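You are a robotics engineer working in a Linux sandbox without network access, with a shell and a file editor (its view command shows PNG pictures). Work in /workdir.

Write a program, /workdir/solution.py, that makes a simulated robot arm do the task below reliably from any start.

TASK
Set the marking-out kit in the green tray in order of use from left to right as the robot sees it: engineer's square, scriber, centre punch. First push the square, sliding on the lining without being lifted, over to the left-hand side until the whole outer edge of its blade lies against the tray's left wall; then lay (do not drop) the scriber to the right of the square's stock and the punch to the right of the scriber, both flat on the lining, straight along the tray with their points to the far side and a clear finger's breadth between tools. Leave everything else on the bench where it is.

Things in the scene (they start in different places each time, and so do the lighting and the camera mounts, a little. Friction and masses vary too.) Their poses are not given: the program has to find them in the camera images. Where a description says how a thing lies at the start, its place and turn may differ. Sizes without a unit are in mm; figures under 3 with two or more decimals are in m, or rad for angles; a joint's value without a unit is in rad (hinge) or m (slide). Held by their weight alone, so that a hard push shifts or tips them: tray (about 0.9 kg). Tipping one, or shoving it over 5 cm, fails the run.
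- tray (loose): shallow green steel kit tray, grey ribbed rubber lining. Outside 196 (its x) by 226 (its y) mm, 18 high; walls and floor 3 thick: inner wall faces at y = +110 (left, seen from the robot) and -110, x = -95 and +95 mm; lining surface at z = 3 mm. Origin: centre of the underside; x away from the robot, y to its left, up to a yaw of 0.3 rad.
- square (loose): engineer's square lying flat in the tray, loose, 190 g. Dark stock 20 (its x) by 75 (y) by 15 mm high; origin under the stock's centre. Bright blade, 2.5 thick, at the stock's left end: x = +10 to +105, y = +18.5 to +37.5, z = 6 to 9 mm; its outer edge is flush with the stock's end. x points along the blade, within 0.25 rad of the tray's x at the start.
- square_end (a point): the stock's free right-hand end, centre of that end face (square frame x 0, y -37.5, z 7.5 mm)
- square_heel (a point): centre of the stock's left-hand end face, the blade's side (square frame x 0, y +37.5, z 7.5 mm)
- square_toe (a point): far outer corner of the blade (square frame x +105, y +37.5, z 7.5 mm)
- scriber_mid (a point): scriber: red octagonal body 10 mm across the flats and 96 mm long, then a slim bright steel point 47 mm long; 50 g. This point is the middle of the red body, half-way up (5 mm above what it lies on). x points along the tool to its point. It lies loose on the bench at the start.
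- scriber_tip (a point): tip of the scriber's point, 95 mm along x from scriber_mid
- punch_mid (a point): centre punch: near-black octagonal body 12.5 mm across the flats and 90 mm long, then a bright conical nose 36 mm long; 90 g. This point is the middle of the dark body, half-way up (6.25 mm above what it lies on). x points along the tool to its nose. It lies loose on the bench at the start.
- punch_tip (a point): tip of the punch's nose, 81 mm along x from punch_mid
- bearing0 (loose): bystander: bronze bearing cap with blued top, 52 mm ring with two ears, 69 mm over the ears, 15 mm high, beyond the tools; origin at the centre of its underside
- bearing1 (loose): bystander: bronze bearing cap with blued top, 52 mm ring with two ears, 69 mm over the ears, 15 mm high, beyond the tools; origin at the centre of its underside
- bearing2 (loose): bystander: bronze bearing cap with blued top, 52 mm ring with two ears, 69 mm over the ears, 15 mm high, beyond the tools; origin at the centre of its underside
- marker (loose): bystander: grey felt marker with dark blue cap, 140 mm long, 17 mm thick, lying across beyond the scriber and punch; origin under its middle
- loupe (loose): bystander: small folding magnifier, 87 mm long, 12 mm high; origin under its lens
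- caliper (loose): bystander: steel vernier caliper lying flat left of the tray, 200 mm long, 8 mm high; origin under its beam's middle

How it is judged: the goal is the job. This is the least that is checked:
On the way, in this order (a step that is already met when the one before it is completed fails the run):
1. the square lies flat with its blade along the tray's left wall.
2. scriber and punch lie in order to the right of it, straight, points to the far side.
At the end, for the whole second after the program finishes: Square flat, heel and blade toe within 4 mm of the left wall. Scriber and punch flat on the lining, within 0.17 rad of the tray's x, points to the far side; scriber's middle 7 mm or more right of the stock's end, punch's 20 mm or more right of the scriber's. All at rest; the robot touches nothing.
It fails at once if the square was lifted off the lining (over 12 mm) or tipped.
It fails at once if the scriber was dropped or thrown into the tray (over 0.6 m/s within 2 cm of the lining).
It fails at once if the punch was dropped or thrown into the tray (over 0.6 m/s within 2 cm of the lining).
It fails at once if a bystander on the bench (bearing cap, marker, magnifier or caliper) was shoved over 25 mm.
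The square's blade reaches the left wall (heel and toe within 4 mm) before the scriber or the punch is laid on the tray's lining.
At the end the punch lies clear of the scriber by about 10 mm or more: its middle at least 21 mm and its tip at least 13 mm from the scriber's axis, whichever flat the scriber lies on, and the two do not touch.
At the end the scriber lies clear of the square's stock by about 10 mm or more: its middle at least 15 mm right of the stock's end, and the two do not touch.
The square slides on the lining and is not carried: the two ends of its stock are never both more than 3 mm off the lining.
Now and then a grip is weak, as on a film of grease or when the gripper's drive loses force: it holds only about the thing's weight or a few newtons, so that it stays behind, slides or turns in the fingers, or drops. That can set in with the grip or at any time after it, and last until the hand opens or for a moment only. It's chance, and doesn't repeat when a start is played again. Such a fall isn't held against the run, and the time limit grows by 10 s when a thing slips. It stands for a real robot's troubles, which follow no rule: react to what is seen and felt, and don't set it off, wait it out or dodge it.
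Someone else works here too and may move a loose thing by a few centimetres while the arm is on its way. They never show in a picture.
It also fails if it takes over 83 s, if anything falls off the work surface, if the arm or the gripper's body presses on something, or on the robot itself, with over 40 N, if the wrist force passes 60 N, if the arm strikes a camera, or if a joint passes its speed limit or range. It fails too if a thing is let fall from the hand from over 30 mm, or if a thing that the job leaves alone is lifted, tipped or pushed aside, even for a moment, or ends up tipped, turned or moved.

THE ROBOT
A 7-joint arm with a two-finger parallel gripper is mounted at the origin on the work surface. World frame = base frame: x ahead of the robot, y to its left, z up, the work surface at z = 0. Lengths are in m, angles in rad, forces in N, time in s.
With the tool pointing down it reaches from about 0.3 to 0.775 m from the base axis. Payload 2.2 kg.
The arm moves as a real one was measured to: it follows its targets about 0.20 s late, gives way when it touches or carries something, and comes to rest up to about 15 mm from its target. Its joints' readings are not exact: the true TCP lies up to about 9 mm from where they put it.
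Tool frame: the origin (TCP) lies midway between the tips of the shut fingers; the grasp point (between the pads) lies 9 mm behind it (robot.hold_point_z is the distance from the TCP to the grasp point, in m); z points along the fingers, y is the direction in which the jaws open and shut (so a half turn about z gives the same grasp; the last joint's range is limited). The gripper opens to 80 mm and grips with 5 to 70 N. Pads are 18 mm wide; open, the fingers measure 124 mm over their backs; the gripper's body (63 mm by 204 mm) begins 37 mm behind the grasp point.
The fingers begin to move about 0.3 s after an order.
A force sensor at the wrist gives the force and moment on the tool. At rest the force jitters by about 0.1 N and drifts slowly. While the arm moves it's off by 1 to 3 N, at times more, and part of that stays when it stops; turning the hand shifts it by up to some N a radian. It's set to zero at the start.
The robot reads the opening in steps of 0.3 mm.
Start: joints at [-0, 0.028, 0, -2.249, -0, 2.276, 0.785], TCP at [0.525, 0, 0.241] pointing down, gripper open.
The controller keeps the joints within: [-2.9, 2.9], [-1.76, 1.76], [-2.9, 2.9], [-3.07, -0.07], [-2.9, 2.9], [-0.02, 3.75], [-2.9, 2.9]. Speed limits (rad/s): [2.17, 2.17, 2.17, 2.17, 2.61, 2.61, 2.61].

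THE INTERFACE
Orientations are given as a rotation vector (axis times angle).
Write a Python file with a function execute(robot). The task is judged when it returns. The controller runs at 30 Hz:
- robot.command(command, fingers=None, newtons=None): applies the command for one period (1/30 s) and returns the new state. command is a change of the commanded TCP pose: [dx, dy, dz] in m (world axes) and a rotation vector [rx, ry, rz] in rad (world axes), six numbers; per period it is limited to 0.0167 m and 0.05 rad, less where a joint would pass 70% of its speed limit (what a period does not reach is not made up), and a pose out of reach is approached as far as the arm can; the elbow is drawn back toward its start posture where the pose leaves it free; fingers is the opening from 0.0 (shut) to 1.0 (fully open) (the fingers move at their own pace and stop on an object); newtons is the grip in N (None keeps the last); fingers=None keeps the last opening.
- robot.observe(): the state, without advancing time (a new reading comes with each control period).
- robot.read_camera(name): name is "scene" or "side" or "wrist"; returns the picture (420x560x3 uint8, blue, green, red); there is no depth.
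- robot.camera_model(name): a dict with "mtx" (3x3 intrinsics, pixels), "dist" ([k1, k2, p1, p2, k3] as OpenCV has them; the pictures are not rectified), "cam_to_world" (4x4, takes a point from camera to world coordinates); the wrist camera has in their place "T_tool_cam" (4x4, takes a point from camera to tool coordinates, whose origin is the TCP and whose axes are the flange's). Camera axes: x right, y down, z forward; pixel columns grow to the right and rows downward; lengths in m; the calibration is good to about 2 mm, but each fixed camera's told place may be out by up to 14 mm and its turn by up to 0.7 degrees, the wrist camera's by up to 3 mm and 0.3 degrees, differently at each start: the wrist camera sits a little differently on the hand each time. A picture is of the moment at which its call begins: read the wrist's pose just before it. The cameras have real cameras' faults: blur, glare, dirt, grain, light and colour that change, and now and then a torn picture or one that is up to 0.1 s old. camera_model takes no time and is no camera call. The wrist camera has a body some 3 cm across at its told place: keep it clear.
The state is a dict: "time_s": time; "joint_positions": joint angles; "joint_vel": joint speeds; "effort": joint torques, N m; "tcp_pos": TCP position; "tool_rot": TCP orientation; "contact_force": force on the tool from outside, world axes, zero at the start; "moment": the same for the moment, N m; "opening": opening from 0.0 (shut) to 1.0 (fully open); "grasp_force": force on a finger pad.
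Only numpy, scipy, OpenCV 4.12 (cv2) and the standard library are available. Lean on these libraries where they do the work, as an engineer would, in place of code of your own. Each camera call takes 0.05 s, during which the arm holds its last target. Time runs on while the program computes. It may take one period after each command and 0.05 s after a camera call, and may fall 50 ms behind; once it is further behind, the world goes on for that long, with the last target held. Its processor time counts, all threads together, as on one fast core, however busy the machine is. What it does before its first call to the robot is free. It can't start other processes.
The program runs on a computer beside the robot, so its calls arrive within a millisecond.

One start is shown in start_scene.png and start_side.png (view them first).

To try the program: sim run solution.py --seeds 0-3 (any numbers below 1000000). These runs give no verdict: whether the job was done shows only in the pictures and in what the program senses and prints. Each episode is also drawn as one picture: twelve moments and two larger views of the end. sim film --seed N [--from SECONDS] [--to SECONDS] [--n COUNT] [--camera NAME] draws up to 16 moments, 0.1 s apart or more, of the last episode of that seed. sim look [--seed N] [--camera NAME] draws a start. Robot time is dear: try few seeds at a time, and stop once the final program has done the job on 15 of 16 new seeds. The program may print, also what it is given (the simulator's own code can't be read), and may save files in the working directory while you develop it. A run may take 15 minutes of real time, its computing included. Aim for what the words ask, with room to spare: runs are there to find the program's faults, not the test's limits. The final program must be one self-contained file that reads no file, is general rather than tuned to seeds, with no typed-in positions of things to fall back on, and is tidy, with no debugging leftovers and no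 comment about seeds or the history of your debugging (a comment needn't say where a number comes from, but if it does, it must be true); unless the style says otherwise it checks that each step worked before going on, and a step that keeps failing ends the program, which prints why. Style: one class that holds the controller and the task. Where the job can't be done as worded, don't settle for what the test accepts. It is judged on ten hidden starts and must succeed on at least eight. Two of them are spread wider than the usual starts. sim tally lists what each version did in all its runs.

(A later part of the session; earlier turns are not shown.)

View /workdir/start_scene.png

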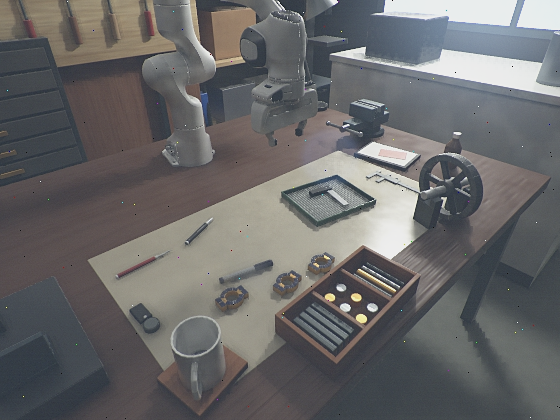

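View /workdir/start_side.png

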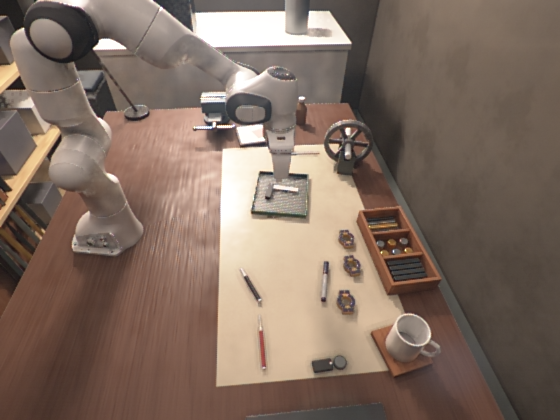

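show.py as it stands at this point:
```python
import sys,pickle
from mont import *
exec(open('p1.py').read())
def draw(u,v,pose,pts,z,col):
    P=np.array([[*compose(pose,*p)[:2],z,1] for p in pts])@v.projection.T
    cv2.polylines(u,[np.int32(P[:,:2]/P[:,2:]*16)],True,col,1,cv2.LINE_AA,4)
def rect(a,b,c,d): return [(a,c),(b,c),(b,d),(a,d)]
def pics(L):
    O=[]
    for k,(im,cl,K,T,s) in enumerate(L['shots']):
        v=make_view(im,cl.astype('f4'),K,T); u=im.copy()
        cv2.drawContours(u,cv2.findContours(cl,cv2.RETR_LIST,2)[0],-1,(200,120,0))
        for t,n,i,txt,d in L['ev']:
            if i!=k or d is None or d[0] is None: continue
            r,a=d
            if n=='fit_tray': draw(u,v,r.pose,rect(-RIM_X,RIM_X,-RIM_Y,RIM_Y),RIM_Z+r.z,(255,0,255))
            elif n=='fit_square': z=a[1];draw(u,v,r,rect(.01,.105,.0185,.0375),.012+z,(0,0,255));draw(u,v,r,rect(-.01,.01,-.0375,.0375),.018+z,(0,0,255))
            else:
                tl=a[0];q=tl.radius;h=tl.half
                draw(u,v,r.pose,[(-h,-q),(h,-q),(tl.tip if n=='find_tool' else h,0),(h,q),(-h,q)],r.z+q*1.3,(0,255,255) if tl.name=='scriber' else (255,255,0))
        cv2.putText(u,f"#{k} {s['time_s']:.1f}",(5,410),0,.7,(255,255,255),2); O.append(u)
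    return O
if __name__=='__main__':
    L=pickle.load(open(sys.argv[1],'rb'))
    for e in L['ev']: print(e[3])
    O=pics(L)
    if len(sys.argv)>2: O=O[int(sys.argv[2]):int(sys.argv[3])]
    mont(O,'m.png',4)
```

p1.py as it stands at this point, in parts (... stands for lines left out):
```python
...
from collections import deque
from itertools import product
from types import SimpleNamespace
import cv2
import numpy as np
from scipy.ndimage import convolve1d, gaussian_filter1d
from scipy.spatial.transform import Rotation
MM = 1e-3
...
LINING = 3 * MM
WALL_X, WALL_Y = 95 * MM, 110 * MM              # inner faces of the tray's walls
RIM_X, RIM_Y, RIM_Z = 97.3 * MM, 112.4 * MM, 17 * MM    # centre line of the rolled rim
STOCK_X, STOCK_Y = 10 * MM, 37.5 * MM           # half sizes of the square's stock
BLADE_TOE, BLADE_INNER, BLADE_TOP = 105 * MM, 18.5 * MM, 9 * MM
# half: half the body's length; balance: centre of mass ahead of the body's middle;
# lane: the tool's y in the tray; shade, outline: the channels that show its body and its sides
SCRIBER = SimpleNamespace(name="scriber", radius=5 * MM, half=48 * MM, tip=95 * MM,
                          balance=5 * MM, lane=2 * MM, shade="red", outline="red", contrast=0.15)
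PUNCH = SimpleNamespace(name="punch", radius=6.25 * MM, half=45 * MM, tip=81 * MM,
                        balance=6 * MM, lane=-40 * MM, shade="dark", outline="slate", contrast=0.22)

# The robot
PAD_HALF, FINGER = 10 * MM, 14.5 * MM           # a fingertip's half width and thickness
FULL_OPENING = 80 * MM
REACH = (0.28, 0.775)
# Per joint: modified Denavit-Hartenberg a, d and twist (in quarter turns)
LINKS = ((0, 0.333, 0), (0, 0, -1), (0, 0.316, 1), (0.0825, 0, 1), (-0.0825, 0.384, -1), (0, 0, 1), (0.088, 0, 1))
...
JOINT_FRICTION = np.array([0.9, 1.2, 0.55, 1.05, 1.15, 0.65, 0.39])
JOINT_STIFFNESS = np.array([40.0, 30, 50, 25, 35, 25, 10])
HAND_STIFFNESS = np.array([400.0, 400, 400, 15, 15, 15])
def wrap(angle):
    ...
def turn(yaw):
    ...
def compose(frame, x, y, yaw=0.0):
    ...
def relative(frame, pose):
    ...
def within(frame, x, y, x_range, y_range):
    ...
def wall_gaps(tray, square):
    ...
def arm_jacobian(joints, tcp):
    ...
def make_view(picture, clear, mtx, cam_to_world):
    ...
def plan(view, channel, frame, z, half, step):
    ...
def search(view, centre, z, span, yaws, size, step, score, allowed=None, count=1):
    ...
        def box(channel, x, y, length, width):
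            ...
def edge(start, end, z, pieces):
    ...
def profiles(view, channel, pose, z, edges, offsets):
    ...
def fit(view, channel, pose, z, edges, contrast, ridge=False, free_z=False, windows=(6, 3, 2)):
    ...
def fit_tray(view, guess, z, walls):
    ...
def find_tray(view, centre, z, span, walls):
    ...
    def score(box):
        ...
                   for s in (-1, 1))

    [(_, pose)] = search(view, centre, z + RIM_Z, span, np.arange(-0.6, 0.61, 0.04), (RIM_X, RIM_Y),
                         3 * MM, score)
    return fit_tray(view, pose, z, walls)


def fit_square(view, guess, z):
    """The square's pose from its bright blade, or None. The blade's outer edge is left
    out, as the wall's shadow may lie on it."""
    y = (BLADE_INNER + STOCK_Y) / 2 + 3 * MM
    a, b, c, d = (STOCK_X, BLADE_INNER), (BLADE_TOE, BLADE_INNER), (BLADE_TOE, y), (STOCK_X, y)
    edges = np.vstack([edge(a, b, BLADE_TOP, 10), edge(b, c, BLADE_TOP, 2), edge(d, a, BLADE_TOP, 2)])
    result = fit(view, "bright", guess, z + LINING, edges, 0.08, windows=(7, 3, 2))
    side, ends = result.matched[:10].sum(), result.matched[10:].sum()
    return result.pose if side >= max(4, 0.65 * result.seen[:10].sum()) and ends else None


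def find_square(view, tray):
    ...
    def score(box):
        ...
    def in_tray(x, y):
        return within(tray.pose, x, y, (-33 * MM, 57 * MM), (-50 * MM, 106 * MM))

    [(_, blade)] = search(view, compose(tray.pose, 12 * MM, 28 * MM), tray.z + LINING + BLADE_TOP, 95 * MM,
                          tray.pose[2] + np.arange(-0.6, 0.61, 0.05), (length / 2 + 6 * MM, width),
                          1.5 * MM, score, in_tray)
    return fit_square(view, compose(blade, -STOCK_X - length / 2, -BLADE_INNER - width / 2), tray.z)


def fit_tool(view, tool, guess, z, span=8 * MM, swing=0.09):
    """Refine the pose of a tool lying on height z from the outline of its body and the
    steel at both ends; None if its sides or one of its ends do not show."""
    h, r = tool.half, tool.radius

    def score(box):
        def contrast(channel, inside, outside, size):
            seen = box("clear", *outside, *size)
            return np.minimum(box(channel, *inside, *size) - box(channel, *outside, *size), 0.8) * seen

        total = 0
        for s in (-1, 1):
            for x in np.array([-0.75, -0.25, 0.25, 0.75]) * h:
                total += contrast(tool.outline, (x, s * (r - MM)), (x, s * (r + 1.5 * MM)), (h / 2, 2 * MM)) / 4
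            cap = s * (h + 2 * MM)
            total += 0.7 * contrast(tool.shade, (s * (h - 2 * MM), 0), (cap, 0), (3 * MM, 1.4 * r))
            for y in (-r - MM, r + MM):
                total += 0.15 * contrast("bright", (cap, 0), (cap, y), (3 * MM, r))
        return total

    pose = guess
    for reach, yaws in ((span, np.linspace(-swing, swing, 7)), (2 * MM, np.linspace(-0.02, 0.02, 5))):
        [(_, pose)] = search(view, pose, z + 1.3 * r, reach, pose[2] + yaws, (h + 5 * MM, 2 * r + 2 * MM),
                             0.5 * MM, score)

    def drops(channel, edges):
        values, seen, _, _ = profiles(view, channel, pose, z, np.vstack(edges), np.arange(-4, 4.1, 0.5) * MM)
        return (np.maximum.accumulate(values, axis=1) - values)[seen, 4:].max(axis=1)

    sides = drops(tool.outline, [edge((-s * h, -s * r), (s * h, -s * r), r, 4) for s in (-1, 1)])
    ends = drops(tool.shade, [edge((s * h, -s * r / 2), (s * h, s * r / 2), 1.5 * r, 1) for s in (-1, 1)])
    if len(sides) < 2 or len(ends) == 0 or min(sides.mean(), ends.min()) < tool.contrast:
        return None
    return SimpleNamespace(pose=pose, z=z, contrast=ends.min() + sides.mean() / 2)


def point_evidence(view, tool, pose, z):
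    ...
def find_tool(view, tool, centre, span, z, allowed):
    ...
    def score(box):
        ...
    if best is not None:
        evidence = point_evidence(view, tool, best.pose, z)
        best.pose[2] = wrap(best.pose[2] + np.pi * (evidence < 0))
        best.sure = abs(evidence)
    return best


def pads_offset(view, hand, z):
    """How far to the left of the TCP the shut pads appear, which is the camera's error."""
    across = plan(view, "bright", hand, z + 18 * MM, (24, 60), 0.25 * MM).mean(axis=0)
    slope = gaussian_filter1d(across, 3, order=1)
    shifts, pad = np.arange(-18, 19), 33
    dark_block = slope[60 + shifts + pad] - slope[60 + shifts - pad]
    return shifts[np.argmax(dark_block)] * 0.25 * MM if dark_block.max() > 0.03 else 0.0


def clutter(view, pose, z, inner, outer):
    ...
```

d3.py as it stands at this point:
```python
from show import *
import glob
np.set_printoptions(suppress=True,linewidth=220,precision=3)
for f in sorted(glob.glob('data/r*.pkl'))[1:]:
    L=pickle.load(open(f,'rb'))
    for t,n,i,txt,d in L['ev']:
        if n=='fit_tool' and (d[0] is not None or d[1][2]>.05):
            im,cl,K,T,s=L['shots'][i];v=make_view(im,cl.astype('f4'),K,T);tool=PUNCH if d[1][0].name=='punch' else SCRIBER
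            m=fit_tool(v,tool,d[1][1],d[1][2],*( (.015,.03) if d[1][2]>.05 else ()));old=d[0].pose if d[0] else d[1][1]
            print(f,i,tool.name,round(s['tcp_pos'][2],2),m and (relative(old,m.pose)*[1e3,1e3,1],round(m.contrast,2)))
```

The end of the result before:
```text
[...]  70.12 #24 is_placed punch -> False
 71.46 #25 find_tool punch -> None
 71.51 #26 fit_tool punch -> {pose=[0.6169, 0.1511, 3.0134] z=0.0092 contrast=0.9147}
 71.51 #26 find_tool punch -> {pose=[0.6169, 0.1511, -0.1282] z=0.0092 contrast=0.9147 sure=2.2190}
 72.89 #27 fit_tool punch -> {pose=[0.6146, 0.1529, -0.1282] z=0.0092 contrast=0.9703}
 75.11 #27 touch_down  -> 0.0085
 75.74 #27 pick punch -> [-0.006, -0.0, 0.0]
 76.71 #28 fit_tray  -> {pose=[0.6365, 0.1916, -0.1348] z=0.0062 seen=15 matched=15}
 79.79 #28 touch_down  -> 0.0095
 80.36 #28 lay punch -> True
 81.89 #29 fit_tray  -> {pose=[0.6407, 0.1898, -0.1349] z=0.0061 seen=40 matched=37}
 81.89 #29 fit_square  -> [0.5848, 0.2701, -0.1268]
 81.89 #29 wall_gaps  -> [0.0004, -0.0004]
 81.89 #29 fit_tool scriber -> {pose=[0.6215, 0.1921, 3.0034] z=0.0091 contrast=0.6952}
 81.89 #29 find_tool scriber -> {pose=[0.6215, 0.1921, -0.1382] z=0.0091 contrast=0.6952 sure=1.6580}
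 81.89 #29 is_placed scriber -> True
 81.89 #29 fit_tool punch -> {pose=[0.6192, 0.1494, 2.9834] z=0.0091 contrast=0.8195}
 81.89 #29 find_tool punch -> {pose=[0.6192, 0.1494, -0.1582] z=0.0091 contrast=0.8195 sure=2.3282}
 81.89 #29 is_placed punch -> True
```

```bash
cd /workdir; python3 -c "
from show import *
A=pics(pickle.load(open('data/r2182477.pkl','rb')));B=pics(pickle.load(open('data/r2183265.pkl','rb')))
mont([A[i] for i in (7,9,10,13,14,15,16,17,18,19,21,22)]+[B[i] for i in (14,15,17,20)],'m.png',4)"
```

View /workdir/m.png

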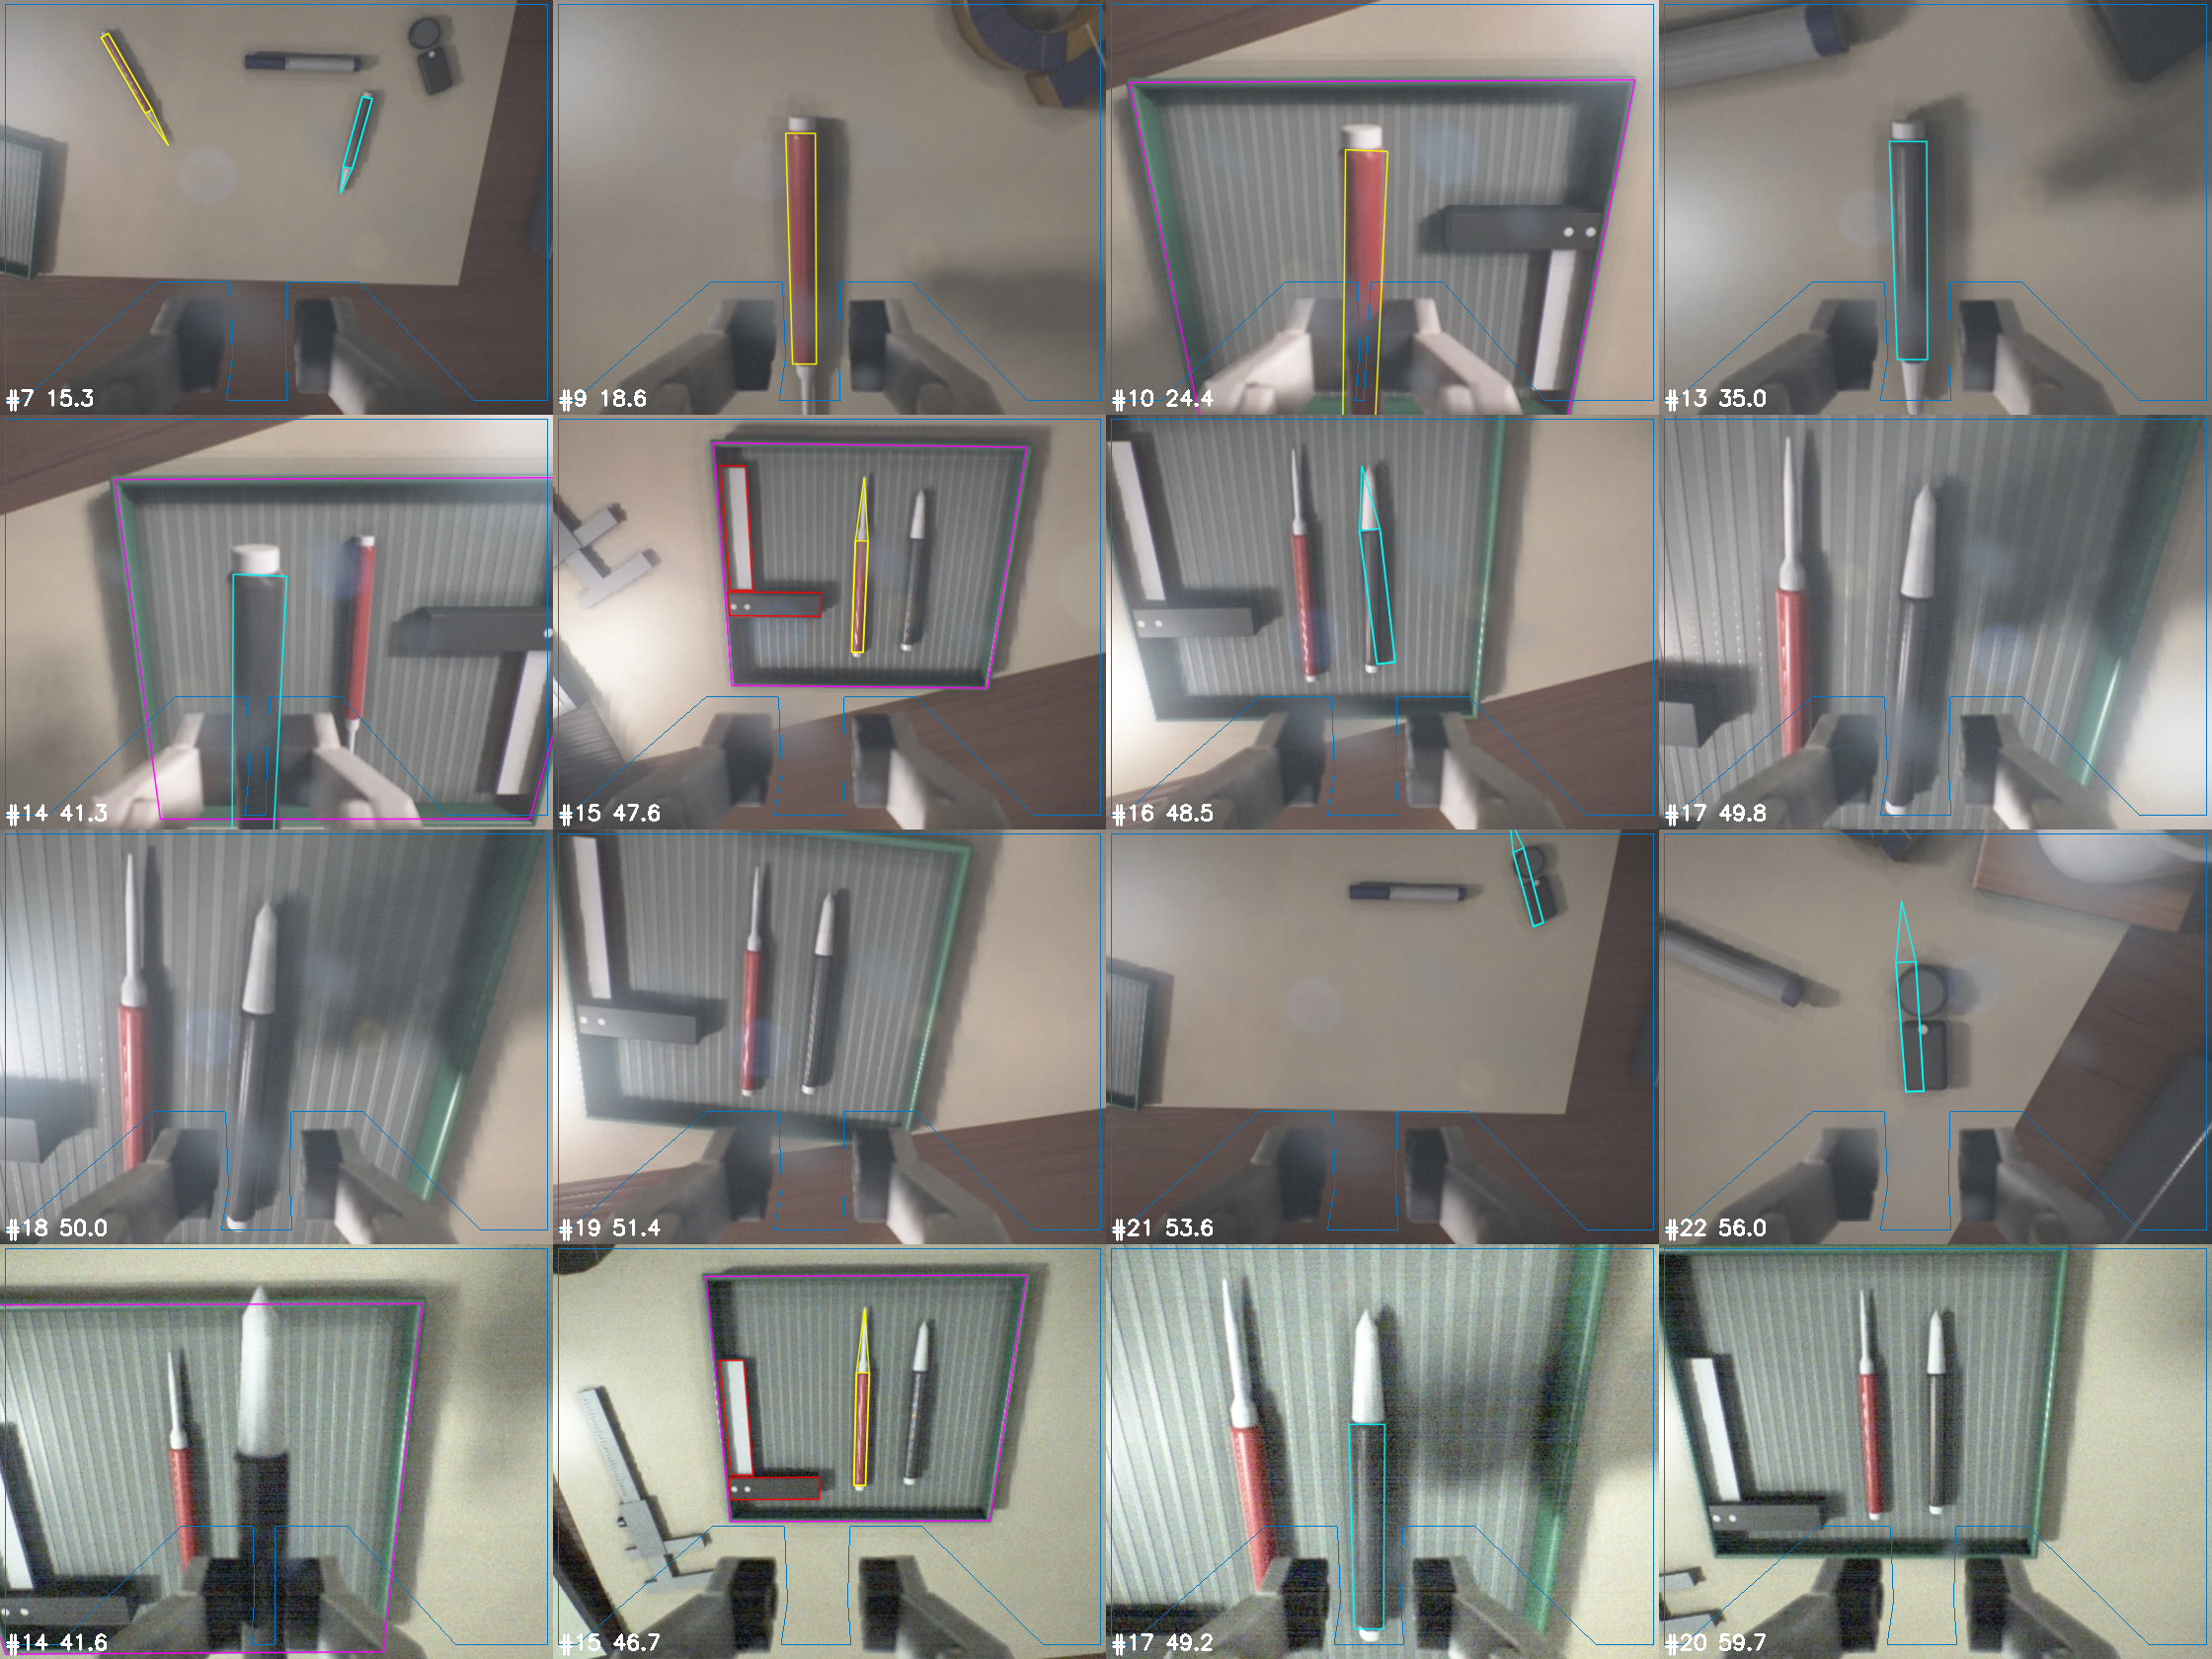

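```bash
cd /workdir; python3 - <<'E'
s=open('p1.py').read()
i=s.index('def fit_tool');j=s.index('def pads_offset')
s=s[:i]+'''def stands_out(box, channel, x, size, flank, flank_width):
    """How much a bar on the axis exceeds what lies on both sides of it."""
    core = box(channel, x, 0, *size)
    left, right = (core - box(channel, x, y, size[0], flank_width) for y in (flank, -flank))
    return 0.5 * np.minimum(left, right) + 0.25 * (left + right)


def fit_tool(view, tool, guess, z, span=8 * MM, swing=0.09):
    """Refine the pose of a tool lying on height z from the outline of its body and the
    steel at both ends; None if neither end of the body shows."""
    h, r = tool.half, tool.radius

    def score(box):
        def contrast(channel, inside, outside, size):
            seen = box("clear", *outside, *size)
            return np.minimum(box(channel, *inside, *size) - box(channel, *outside, *size), 0.6) * seen

        total, points = 0, []
        for s in (-1, 1):
            for x in np.array([-0.75, -0.25, 0.25, 0.75]) * h:
                total += contrast(tool.outline, (x, s * (r - MM)), (x, s * (r + 1.5 * MM)), (h / 2, 2 * MM)) / 5
            cap = s * (h + 2 * MM)
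            total += 0.7 * contrast(tool.shade, (s * (h - 2 * MM), 0), (cap, 0), (3 * MM, 1.4 * r))
            total += 0.4 * stands_out(box, "bright", cap, (3 * MM, 1.2 * r), r + MM, 4 * MM)
            points.append(stands_out(box, "bright", s * (h + 19 * MM), (16 * MM, tool.point), r + MM, 4 * MM))
        return total + 0.6 * np.maximum(*points)

    pose = guess
    for reach, yaws in ((span, np.linspace(-swing, swing, 7)), (2 * MM, np.linspace(-0.02, 0.02, 5))):
        [(_, pose)] = search(view, pose, z + 1.3 * r, reach, pose[2] + yaws, (h + 28 * MM, r + 4 * MM),
                             0.5 * MM, score)
    ends = [end[1] for end in (body_end(view, tool, pose, z, s, 4 * MM) for s in (-1, 1)) if end]
    if not ends or max(ends) < tool.contrast:
        return None
    return SimpleNamespace(pose=pose, z=z, contrast=min(ends))


def body_end(view, tool, pose, z, side, window):
    """(shift outward, contrast) of the body's front (side 1) or rear (-1) end; None if hidden."""
    x, y = side * tool.half, side * tool.radius / 2
    offsets = np.arange(-window - 2 * MM, window + 2.1 * MM, 0.5 * MM)
    [values], [seen], _, _ = profiles(view, tool.shade, pose, z, edge((x, -y), (x, y), 1.5 * tool.radius, 1), offsets)
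    drop = values[:-8] - values[8:]
    return (offsets[4 + drop.argmax()], float(drop.max())) if seen else None


def point_evidence(view, tool, pose, z):
    """How much more the pose's front end looks like a steel point than its rear end, as a
    log ratio. An end out of sight counts as half way between a point and bare bench."""
    offsets = np.arange(-7, 7.1, 0.5) * MM
    edges = np.vstack([edge((s * (tool.half + 7 * MM), 0), (s * (tool.half + 31 * MM), 0), tool.radius, 3)
                       for s in (1, -1)])
    strength = 0.01
    for channel in ("bright", "blue"):
        values, seen, _, _ = profiles(view, channel, pose, z, edges, offsets)
        values = gaussian_filter1d(values, 1.2)
        core = values[:, 9:-9].max(axis=1)
        left, right = core - values[:, :13].min(axis=1), core - values[:, -13:].min(axis=1)
        strength = strength + np.sqrt(np.maximum(left, 0) * np.maximum(right, 0))
    front, rear = (np.log(end[sight]).mean() if sight[0] else np.log(0.08)
                   for end, sight in zip(strength.reshape(2, 3), seen.reshape(2, 3)))
    return float(front - rear)


def find_tool(view, tool, centre, span, z, allowed):
    """The best match to a tool near `centre`, or None: a slim body with a point at one end."""
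    h, r = tool.half, tool.radius
    third = 2 * h / 3 - 2 * MM

    def score(box):
        body = np.minimum.reduce([box(tool.shade, x, 0, third, 1.4 * r) for x in (-third, 0, third)])
        slim = np.minimum.reduce([stands_out(box, tool.shade, x, (third, 1.4 * r), r + 5 * MM, 5 * MM)
                                  for x in (-third, 0, third)])
        ways = []
        for s in (-1, 1):
            point = stands_out(box, "bright", s * (h + 15 * MM), (20 * MM, 5 * MM), r + 3 * MM, 5 * MM)
            ends = body - np.maximum(box(tool.shade, s * (h + 7 * MM), 0, 9 * MM, 5 * MM),
                                     box(tool.shade, -s * (h + 3 * MM), 0, 5 * MM, 5 * MM))
            ways.append(np.minimum(ends, slim + (np.maximum(point, 0) if tool is PUNCH else 0)) + 0.2 * slim)
        total = np.maximum(*ways)
        if tool is PUNCH:
            red, blue = (box(channel, 0, 0, 2 * h, 1.4 * r) for channel in ("red", "blue"))
            total -= np.maximum(np.abs(red) - 0.1, 0) + np.maximum(blue - 0.25, 0)
        return np.where(box("clear", 0, 0, 2 * h, 5 * MM) > 0.95, total, -1)

    matches = []
    for value, pose in search(view, centre, z + r, span, np.arange(0, np.pi, np.pi / 32),
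                              (h + 26 * MM, r + 9 * MM), 2 * MM, score, allowed, count=3):
        match = fit_tool(view, tool, pose, z) if value > 0.1 else None
        if match is None or match.contrast < tool.contrast:
            continue
        evidence = point_evidence(view, tool, match.pose, z)
        match.pose[2] = wrap(match.pose[2] + np.pi * (evidence < 0))
        match.score = value + match.contrast + 0.2 * abs(evidence)
        match.dbg=(value,evidence)
        if abs(evidence) > 0.9:
            matches.append(match)
    return max(matches, key=lambda match: match.score, default=None)


'''+s[j:]
s=s.replace('contrast=0.15)','contrast=0.12, point=3.5 * MM)').replace('contrast=0.22)','contrast=0.3, point=7 * MM)')
open('p1.py','w').write(s)
E
cat > d4.py <<'E'
from show import *
import glob,time
from multiprocessing import Pool
cv2.setNumThreads(1)
np.set_printoptions(suppress=True,linewidth=220,precision=2)
def job(f):
    L=pickle.load(open(f,'rb'));out=[];O=[]
    sq=None
    for k,(im,cl,K,T,s) in enumerate(L['shots']):
        for t,n,i,txt,d in L['ev']:
            if n=='fit_square' and i<=k and d[0] is not None: sq=d[0]
        if s['grasp_force']>5 or s['opening']<.05 and k<6 or sq is None: continue
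        v=make_view(im,cl.astype('f4'),K,T);u=im.copy();intray=s['tcp_pos'][1]>0
        z=.008 if intray else .004;line=f'{f[-8:-4]} #{k} h{s["tcp_pos"][2]:.2f} {"T" if intray else " "}'
        for tool in (SCRIBER,PUNCH):
            def al(x,y):
                m=np.hypot(x,y)<.775
                if tool is PUNCH: m=m&~within(sq,x,y,(-.02,.115),(-.005,.05))&~within(sq,x,y,(-.025,.025),(-.05,.05))
                return m
            m=find_tool(v,tool,s['tcp_pos'][:2],.24 if s['tcp_pos'][2]>.3 else .12,z,al)
            line+=' | '+(f'{m.dbg[0]:.2f} {m.contrast:.2f} {abs(m.dbg[1]):.1f} ' if m else '     -        ')
            if m:
                q=tool.radius;h=tool.half;draw(u,v,m.pose,[(-h,-q),(h,-q),(tool.tip,0),(h,q),(-h,q)],z+q*1.3,(0,255,255) if tool is SCRIBER else (255,255,0))
        cv2.putText(u,line,(3,410),0,.55,(255,255,255),2);O.append(cv2.resize(u,None,fx=.66,fy=.66,interpolation=cv2.INTER_AREA))
    return O
fs=sys.argv[1:] or sorted(glob.glob('data/r*.pkl'))[1:]
O=sum(Pool(4).map(job,fs),[]);print(len(O))
for i in range(0,len(O),36): mont(O[i:i+36],f'e{i//36}.png',6)
E
python3 d4.py
```

View /workdir/e0.png

View /workdir/e1.png

```text
64
```

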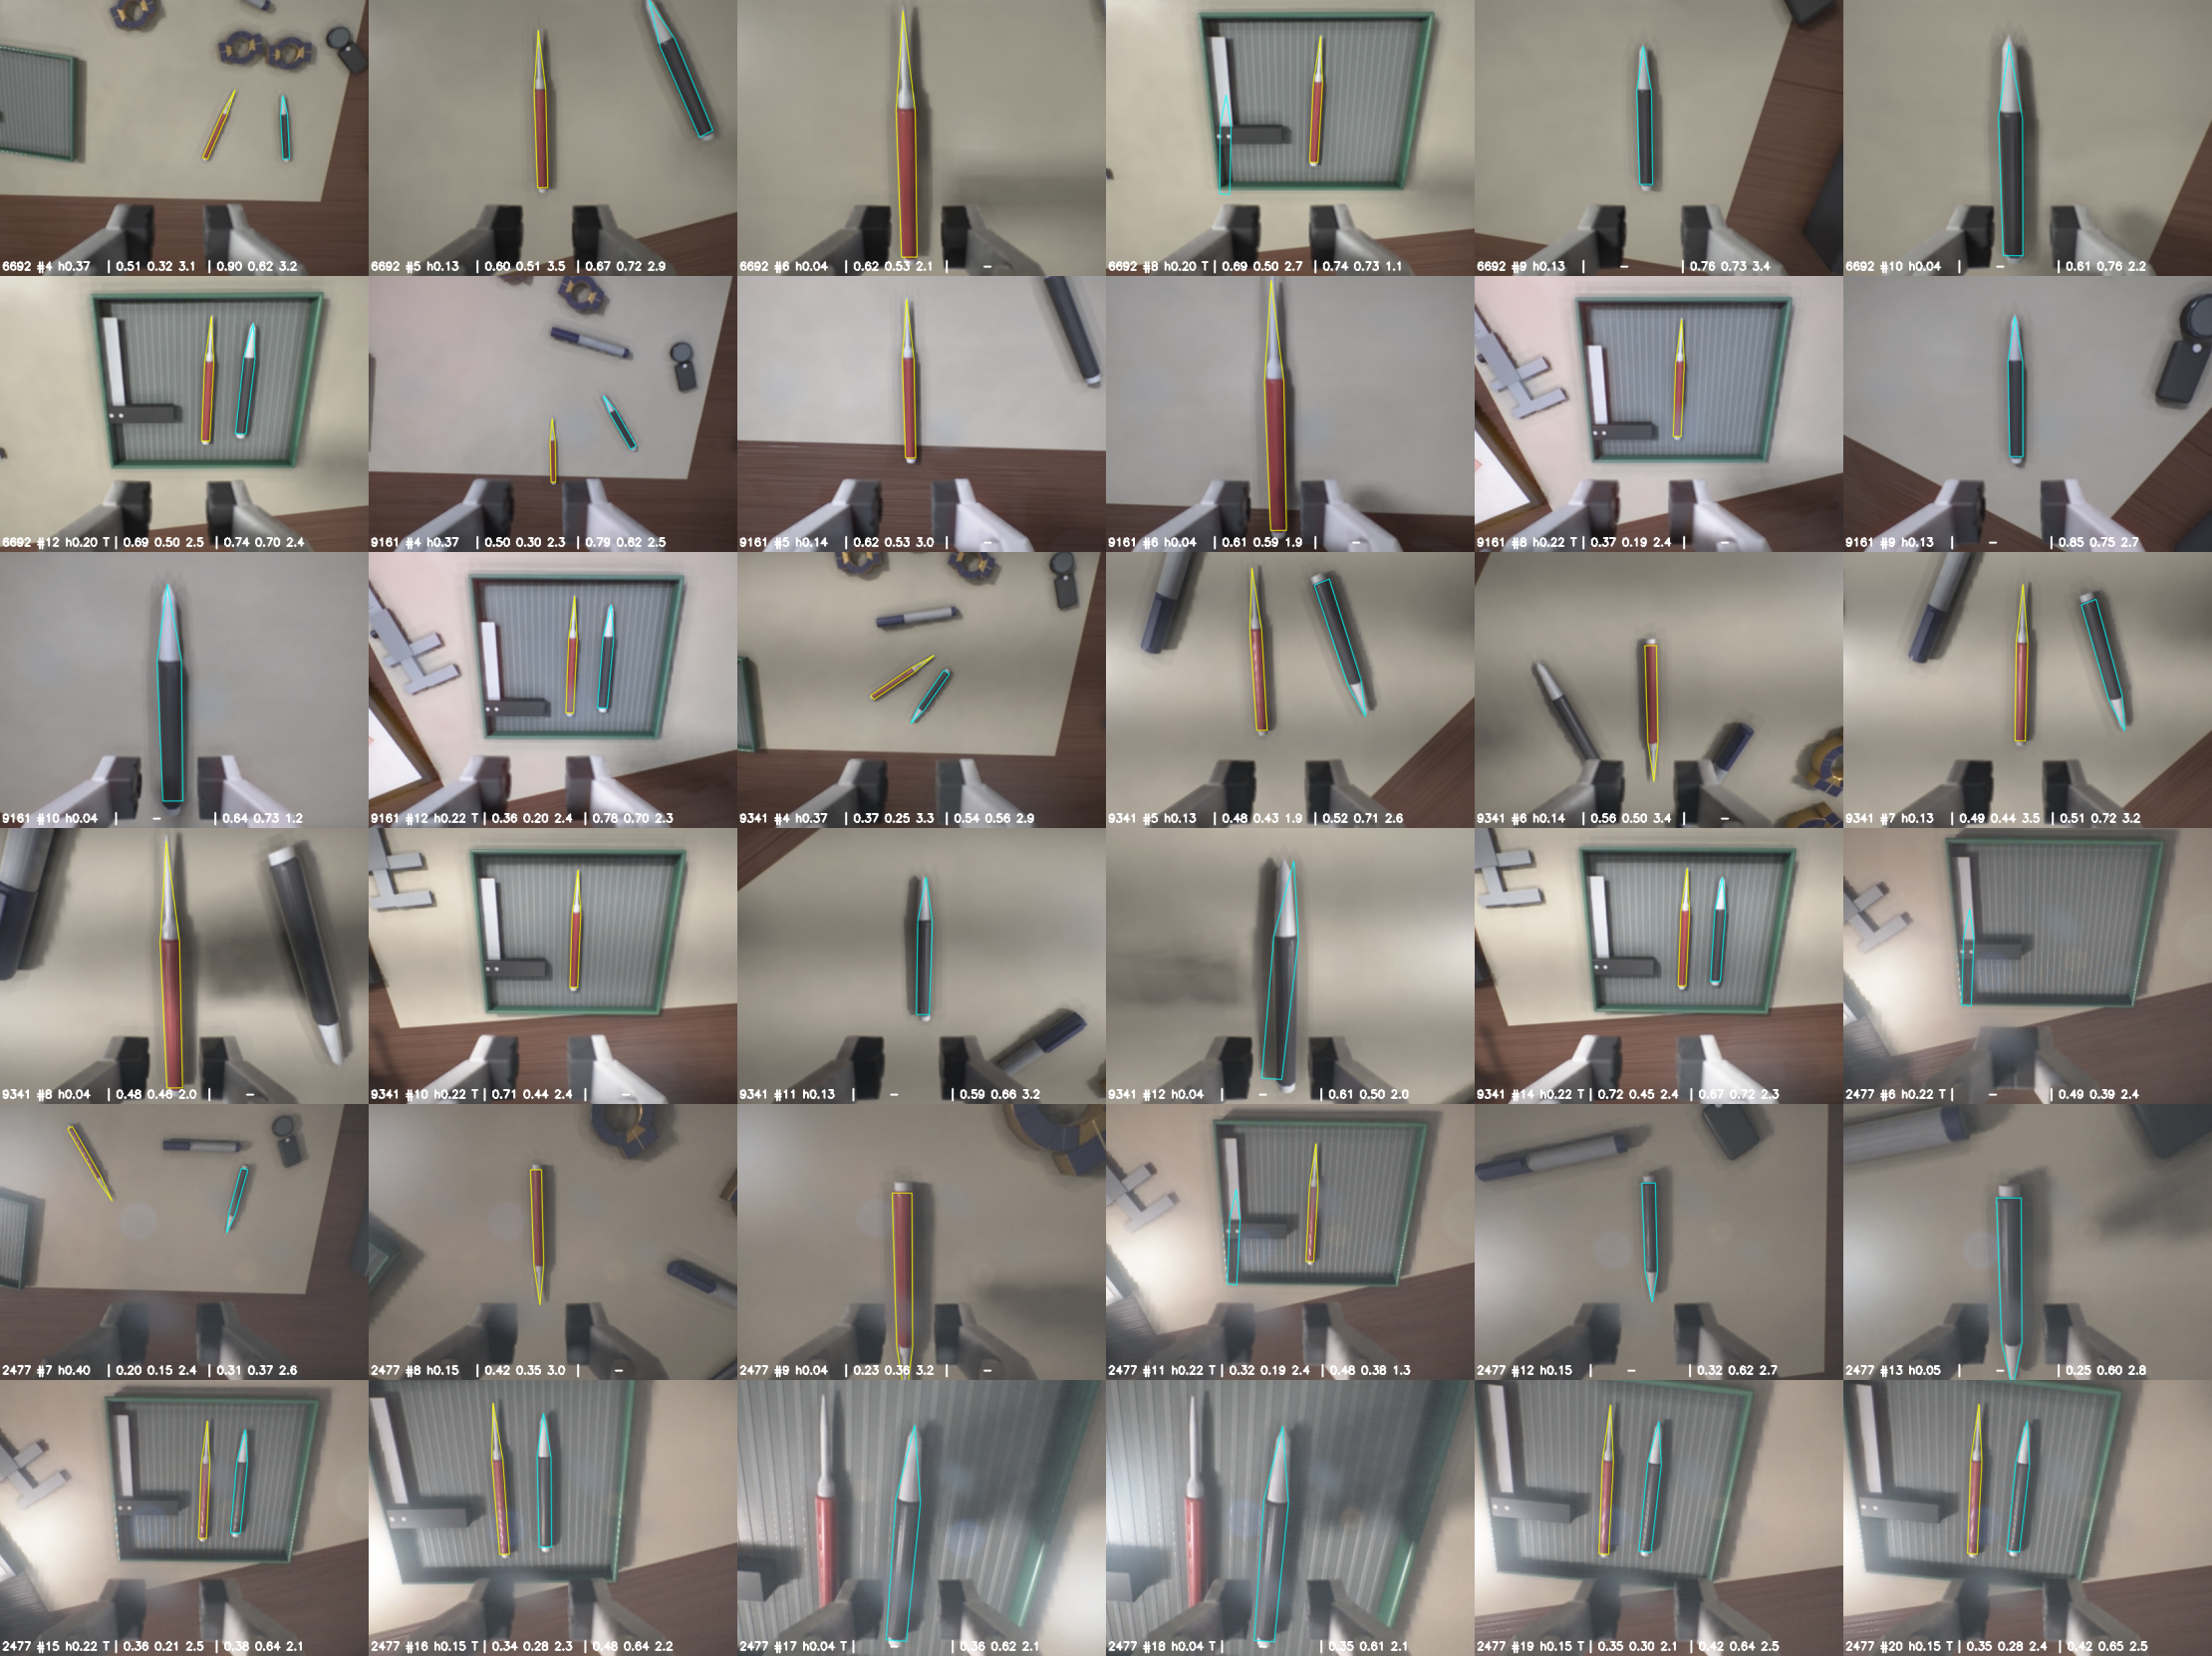

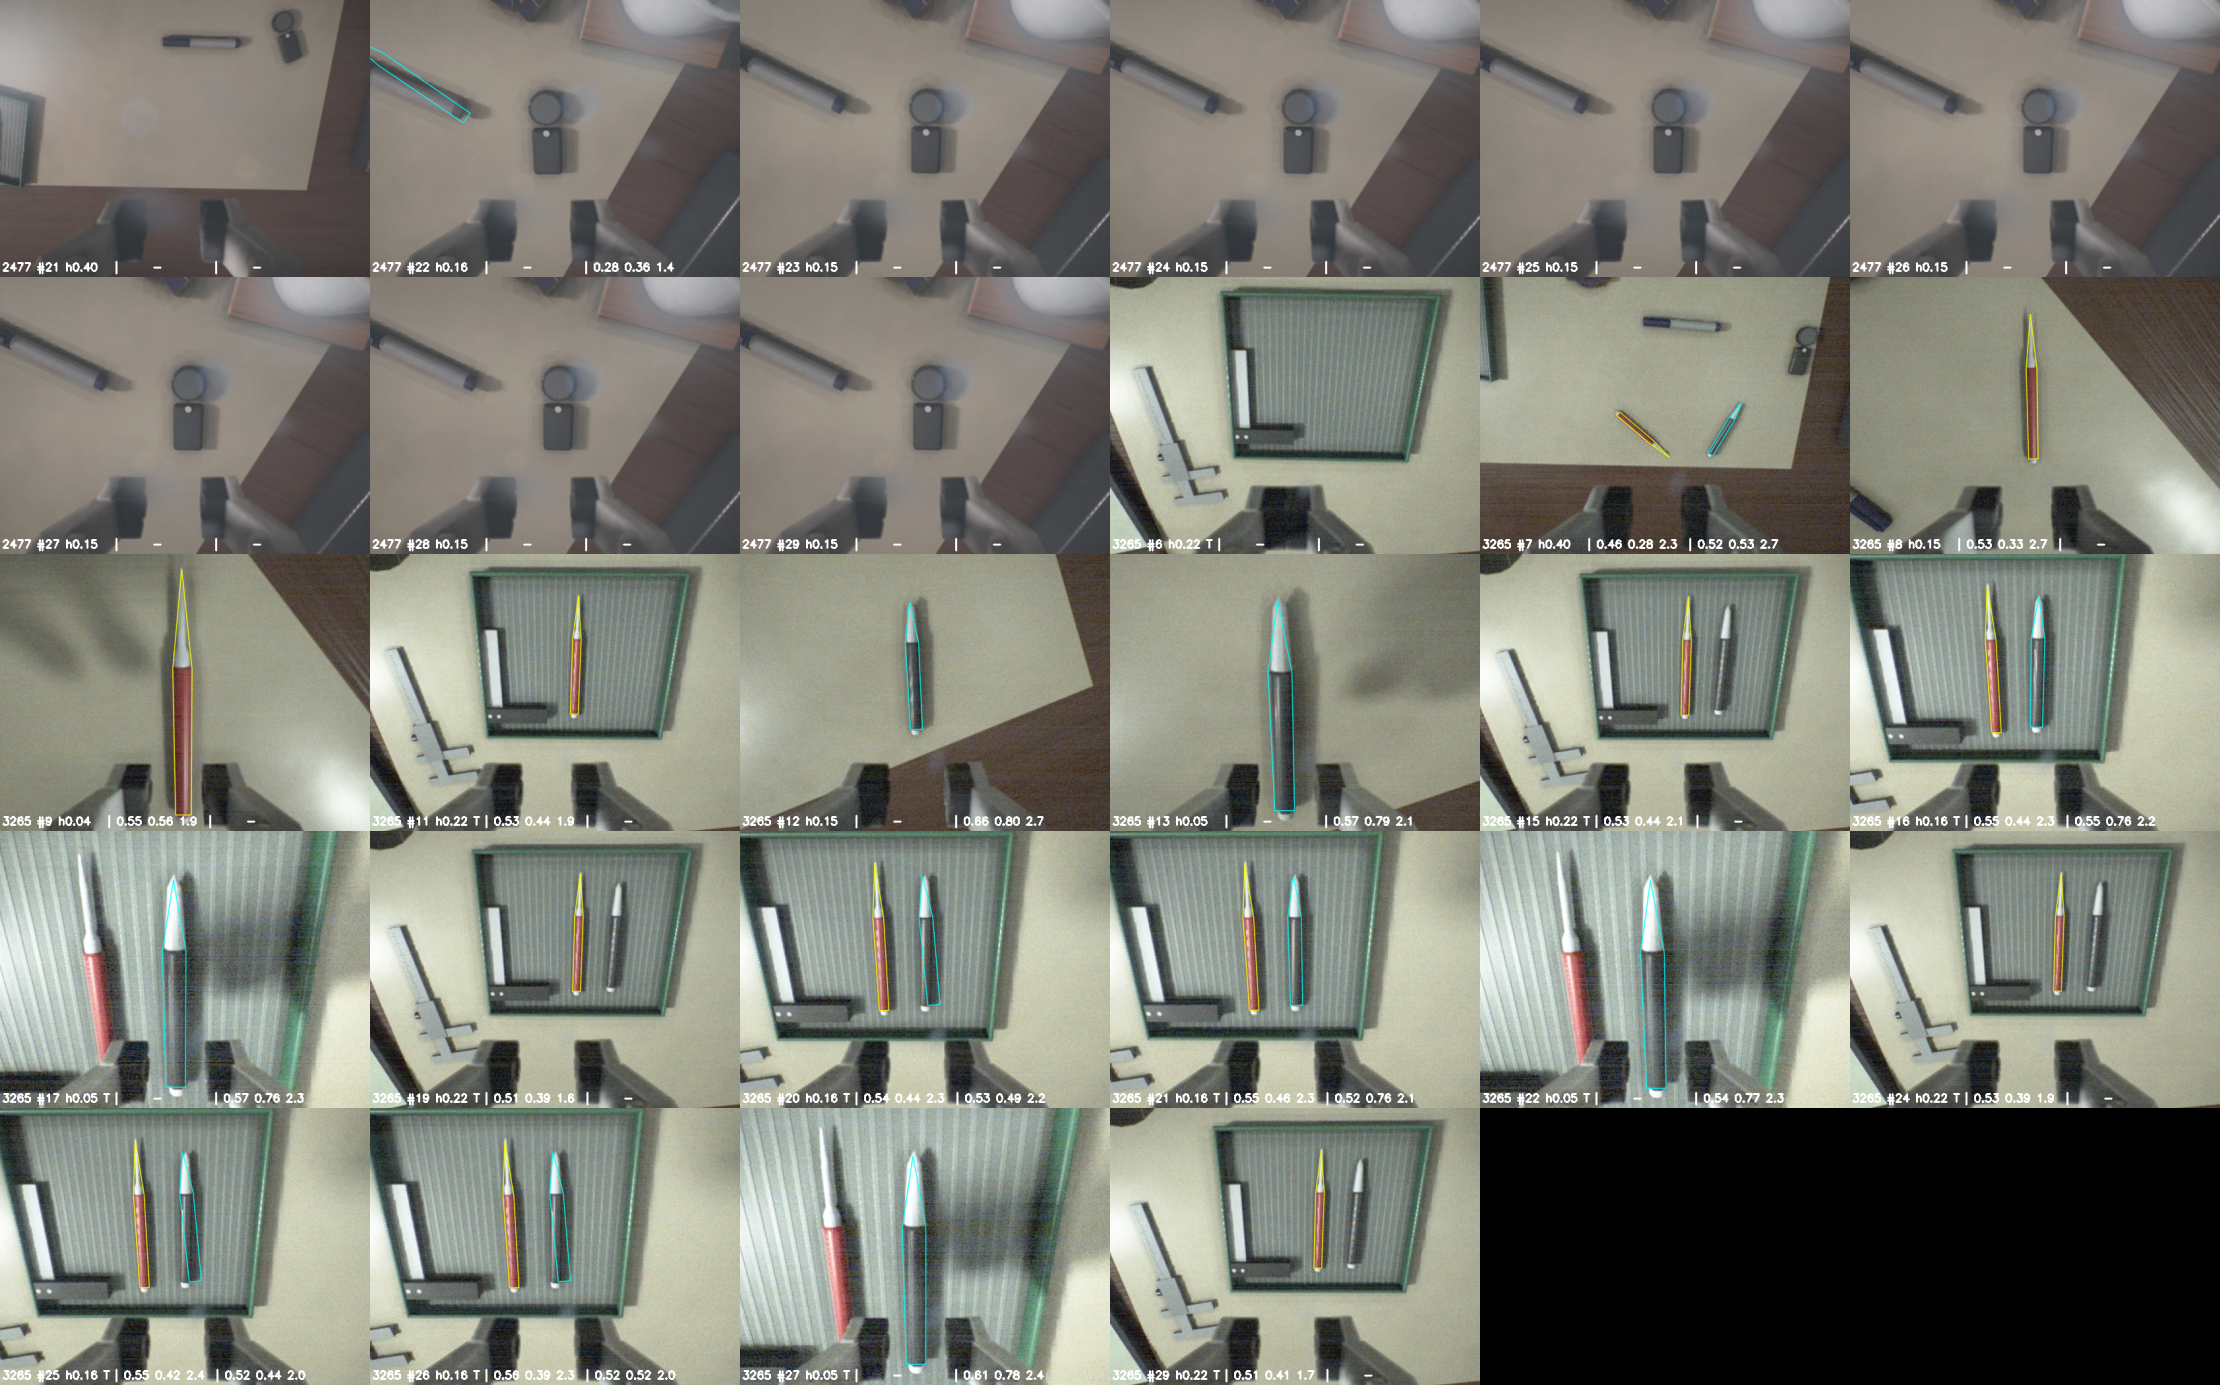

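```bash
cd /workdir; python3 - <<'E'
s=open('p1.py').read()
s=s.replace("return np.minimum(box(channel, *inside, *size) - box(channel, *outside, *size), 0.6) * seen","return (box(channel, *inside, *size) - box(channel, *outside, *size)) * seen")
s=s.replace('''total += contrast(tool.outline, (x, s * (r - MM)), (x, s * (r + 1.5 * MM)), (h / 2, 2 * MM)) / 5''','''side = contrast(tool.outline, (x, s * (r - MM)), (x, s * (r + 1.5 * MM)), (h / 2, 2 * MM))
                total += np.minimum(side, 0.4) / 5''')
s=s.replace("total += 0.4 * stands_out(box, \"bright\", cap","total += 0.6 * stands_out(box, \"bright\", cap")
s=s.replace("span=8 * MM, swing=0.09","span=8 * MM, swing=0.15").replace("np.linspace(-swing, swing, 7)","np.arange(-swing, swing + 0.01, 0.03)")
open('p1.py','w').write(s)
E
cat > d5.py <<'E'
from show import *
import show
L=pickle.load(open('data/r2183265.pkl','rb'))
of=show.fit_tool
def ft(v,t,p,z):
    m=of(v,t,p,z);print('  ',p,m,m and point_evidence(v,t,m.pose,z));return m
show.fit_tool=ft
for k in (15,19,20):
    im,cl,K,T,s=L['shots'][k];v=make_view(im,cl.astype('f4'),K,T)
    print(k,find_tool(v,PUNCH,np.array([.618,.151]),.05,.009,None))
    p=np.array([.618,.151,-.14]);print([plan(v,c,p,.015,(20,2),.002).mean() for c in ('red','blue')])
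E
python3 d5.py
```

```text
   [0.574 0.191 0.   ] None None
   [0.61323512 0.14343059 3.04341788] namespace(pose=array([0.62026283, 0.14939811, 2.98341788]), z=0.009, contrast=0.7145556211471558) -2.076237916946411
   [0.62800781 0.17317755 2.55254403] namespace(pose=array([0.6287017 , 0.16970715, 2.54254403]), z=0.009, contrast=0.2262609750032425) -0.9114782214164734
15 namespace(pose=array([ 0.62026283,  0.14939811, -0.15817477]), z=0.009, contrast=0.7145556211471558, score=1.5361784636974334, dbg=(0.4063752591609955, -2.076237916946411))
[np.float32(-0.028740583), np.float32(0.089541465)]
   [0.5784487  0.1852884  0.09817477] None None
   [0.61323512 0.14343059 3.04341788] namespace(pose=array([0.61902497, 0.14923815, 3.00341788]), z=0.009, contrast=0.6752522587776184) -2.0270497798919678
   [0.61600643 0.18198428 2.94524311] namespace(pose=array([0.6175657 , 0.18515659, 2.83524311]), z=0.009, contrast=0.07462605834007263) 0.19207239151000977
19 namespace(pose=array([ 0.61902497,  0.14923815, -0.13817477]), z=0.009, contrast=0.6752522587776184, score=1.4604372322559356, dbg=(0.3797750174999237, -2.0270497798919678))
[np.float32(-0.030098855), np.float32(0.08786563)]
   [0.616 0.143 0.   ] namespace(pose=array([ 0.61702251,  0.15143825, -0.13      ]), z=0.009, contrast=0.7852634787559509) 2.0686333179473877
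   [0.57407589 0.18887708 0.09817477] namespace(pose=array([0.57782602, 0.18441204, 0.14817477]), z=0.009, contrast=0.16871267557144165) 2.5621626377105713
   [0.62  0.185 0.   ] None None
20 namespace(pose=array([ 0.61702251,  0.15143825, -0.13      ]), z=0.009, contrast=0.7852634787559509, score=1.6971495509147645, dbg=(0.49815940856933594, 2.0686333179473877))
[np.float32(-0.009486932), np.float32(0.047057025)]
```

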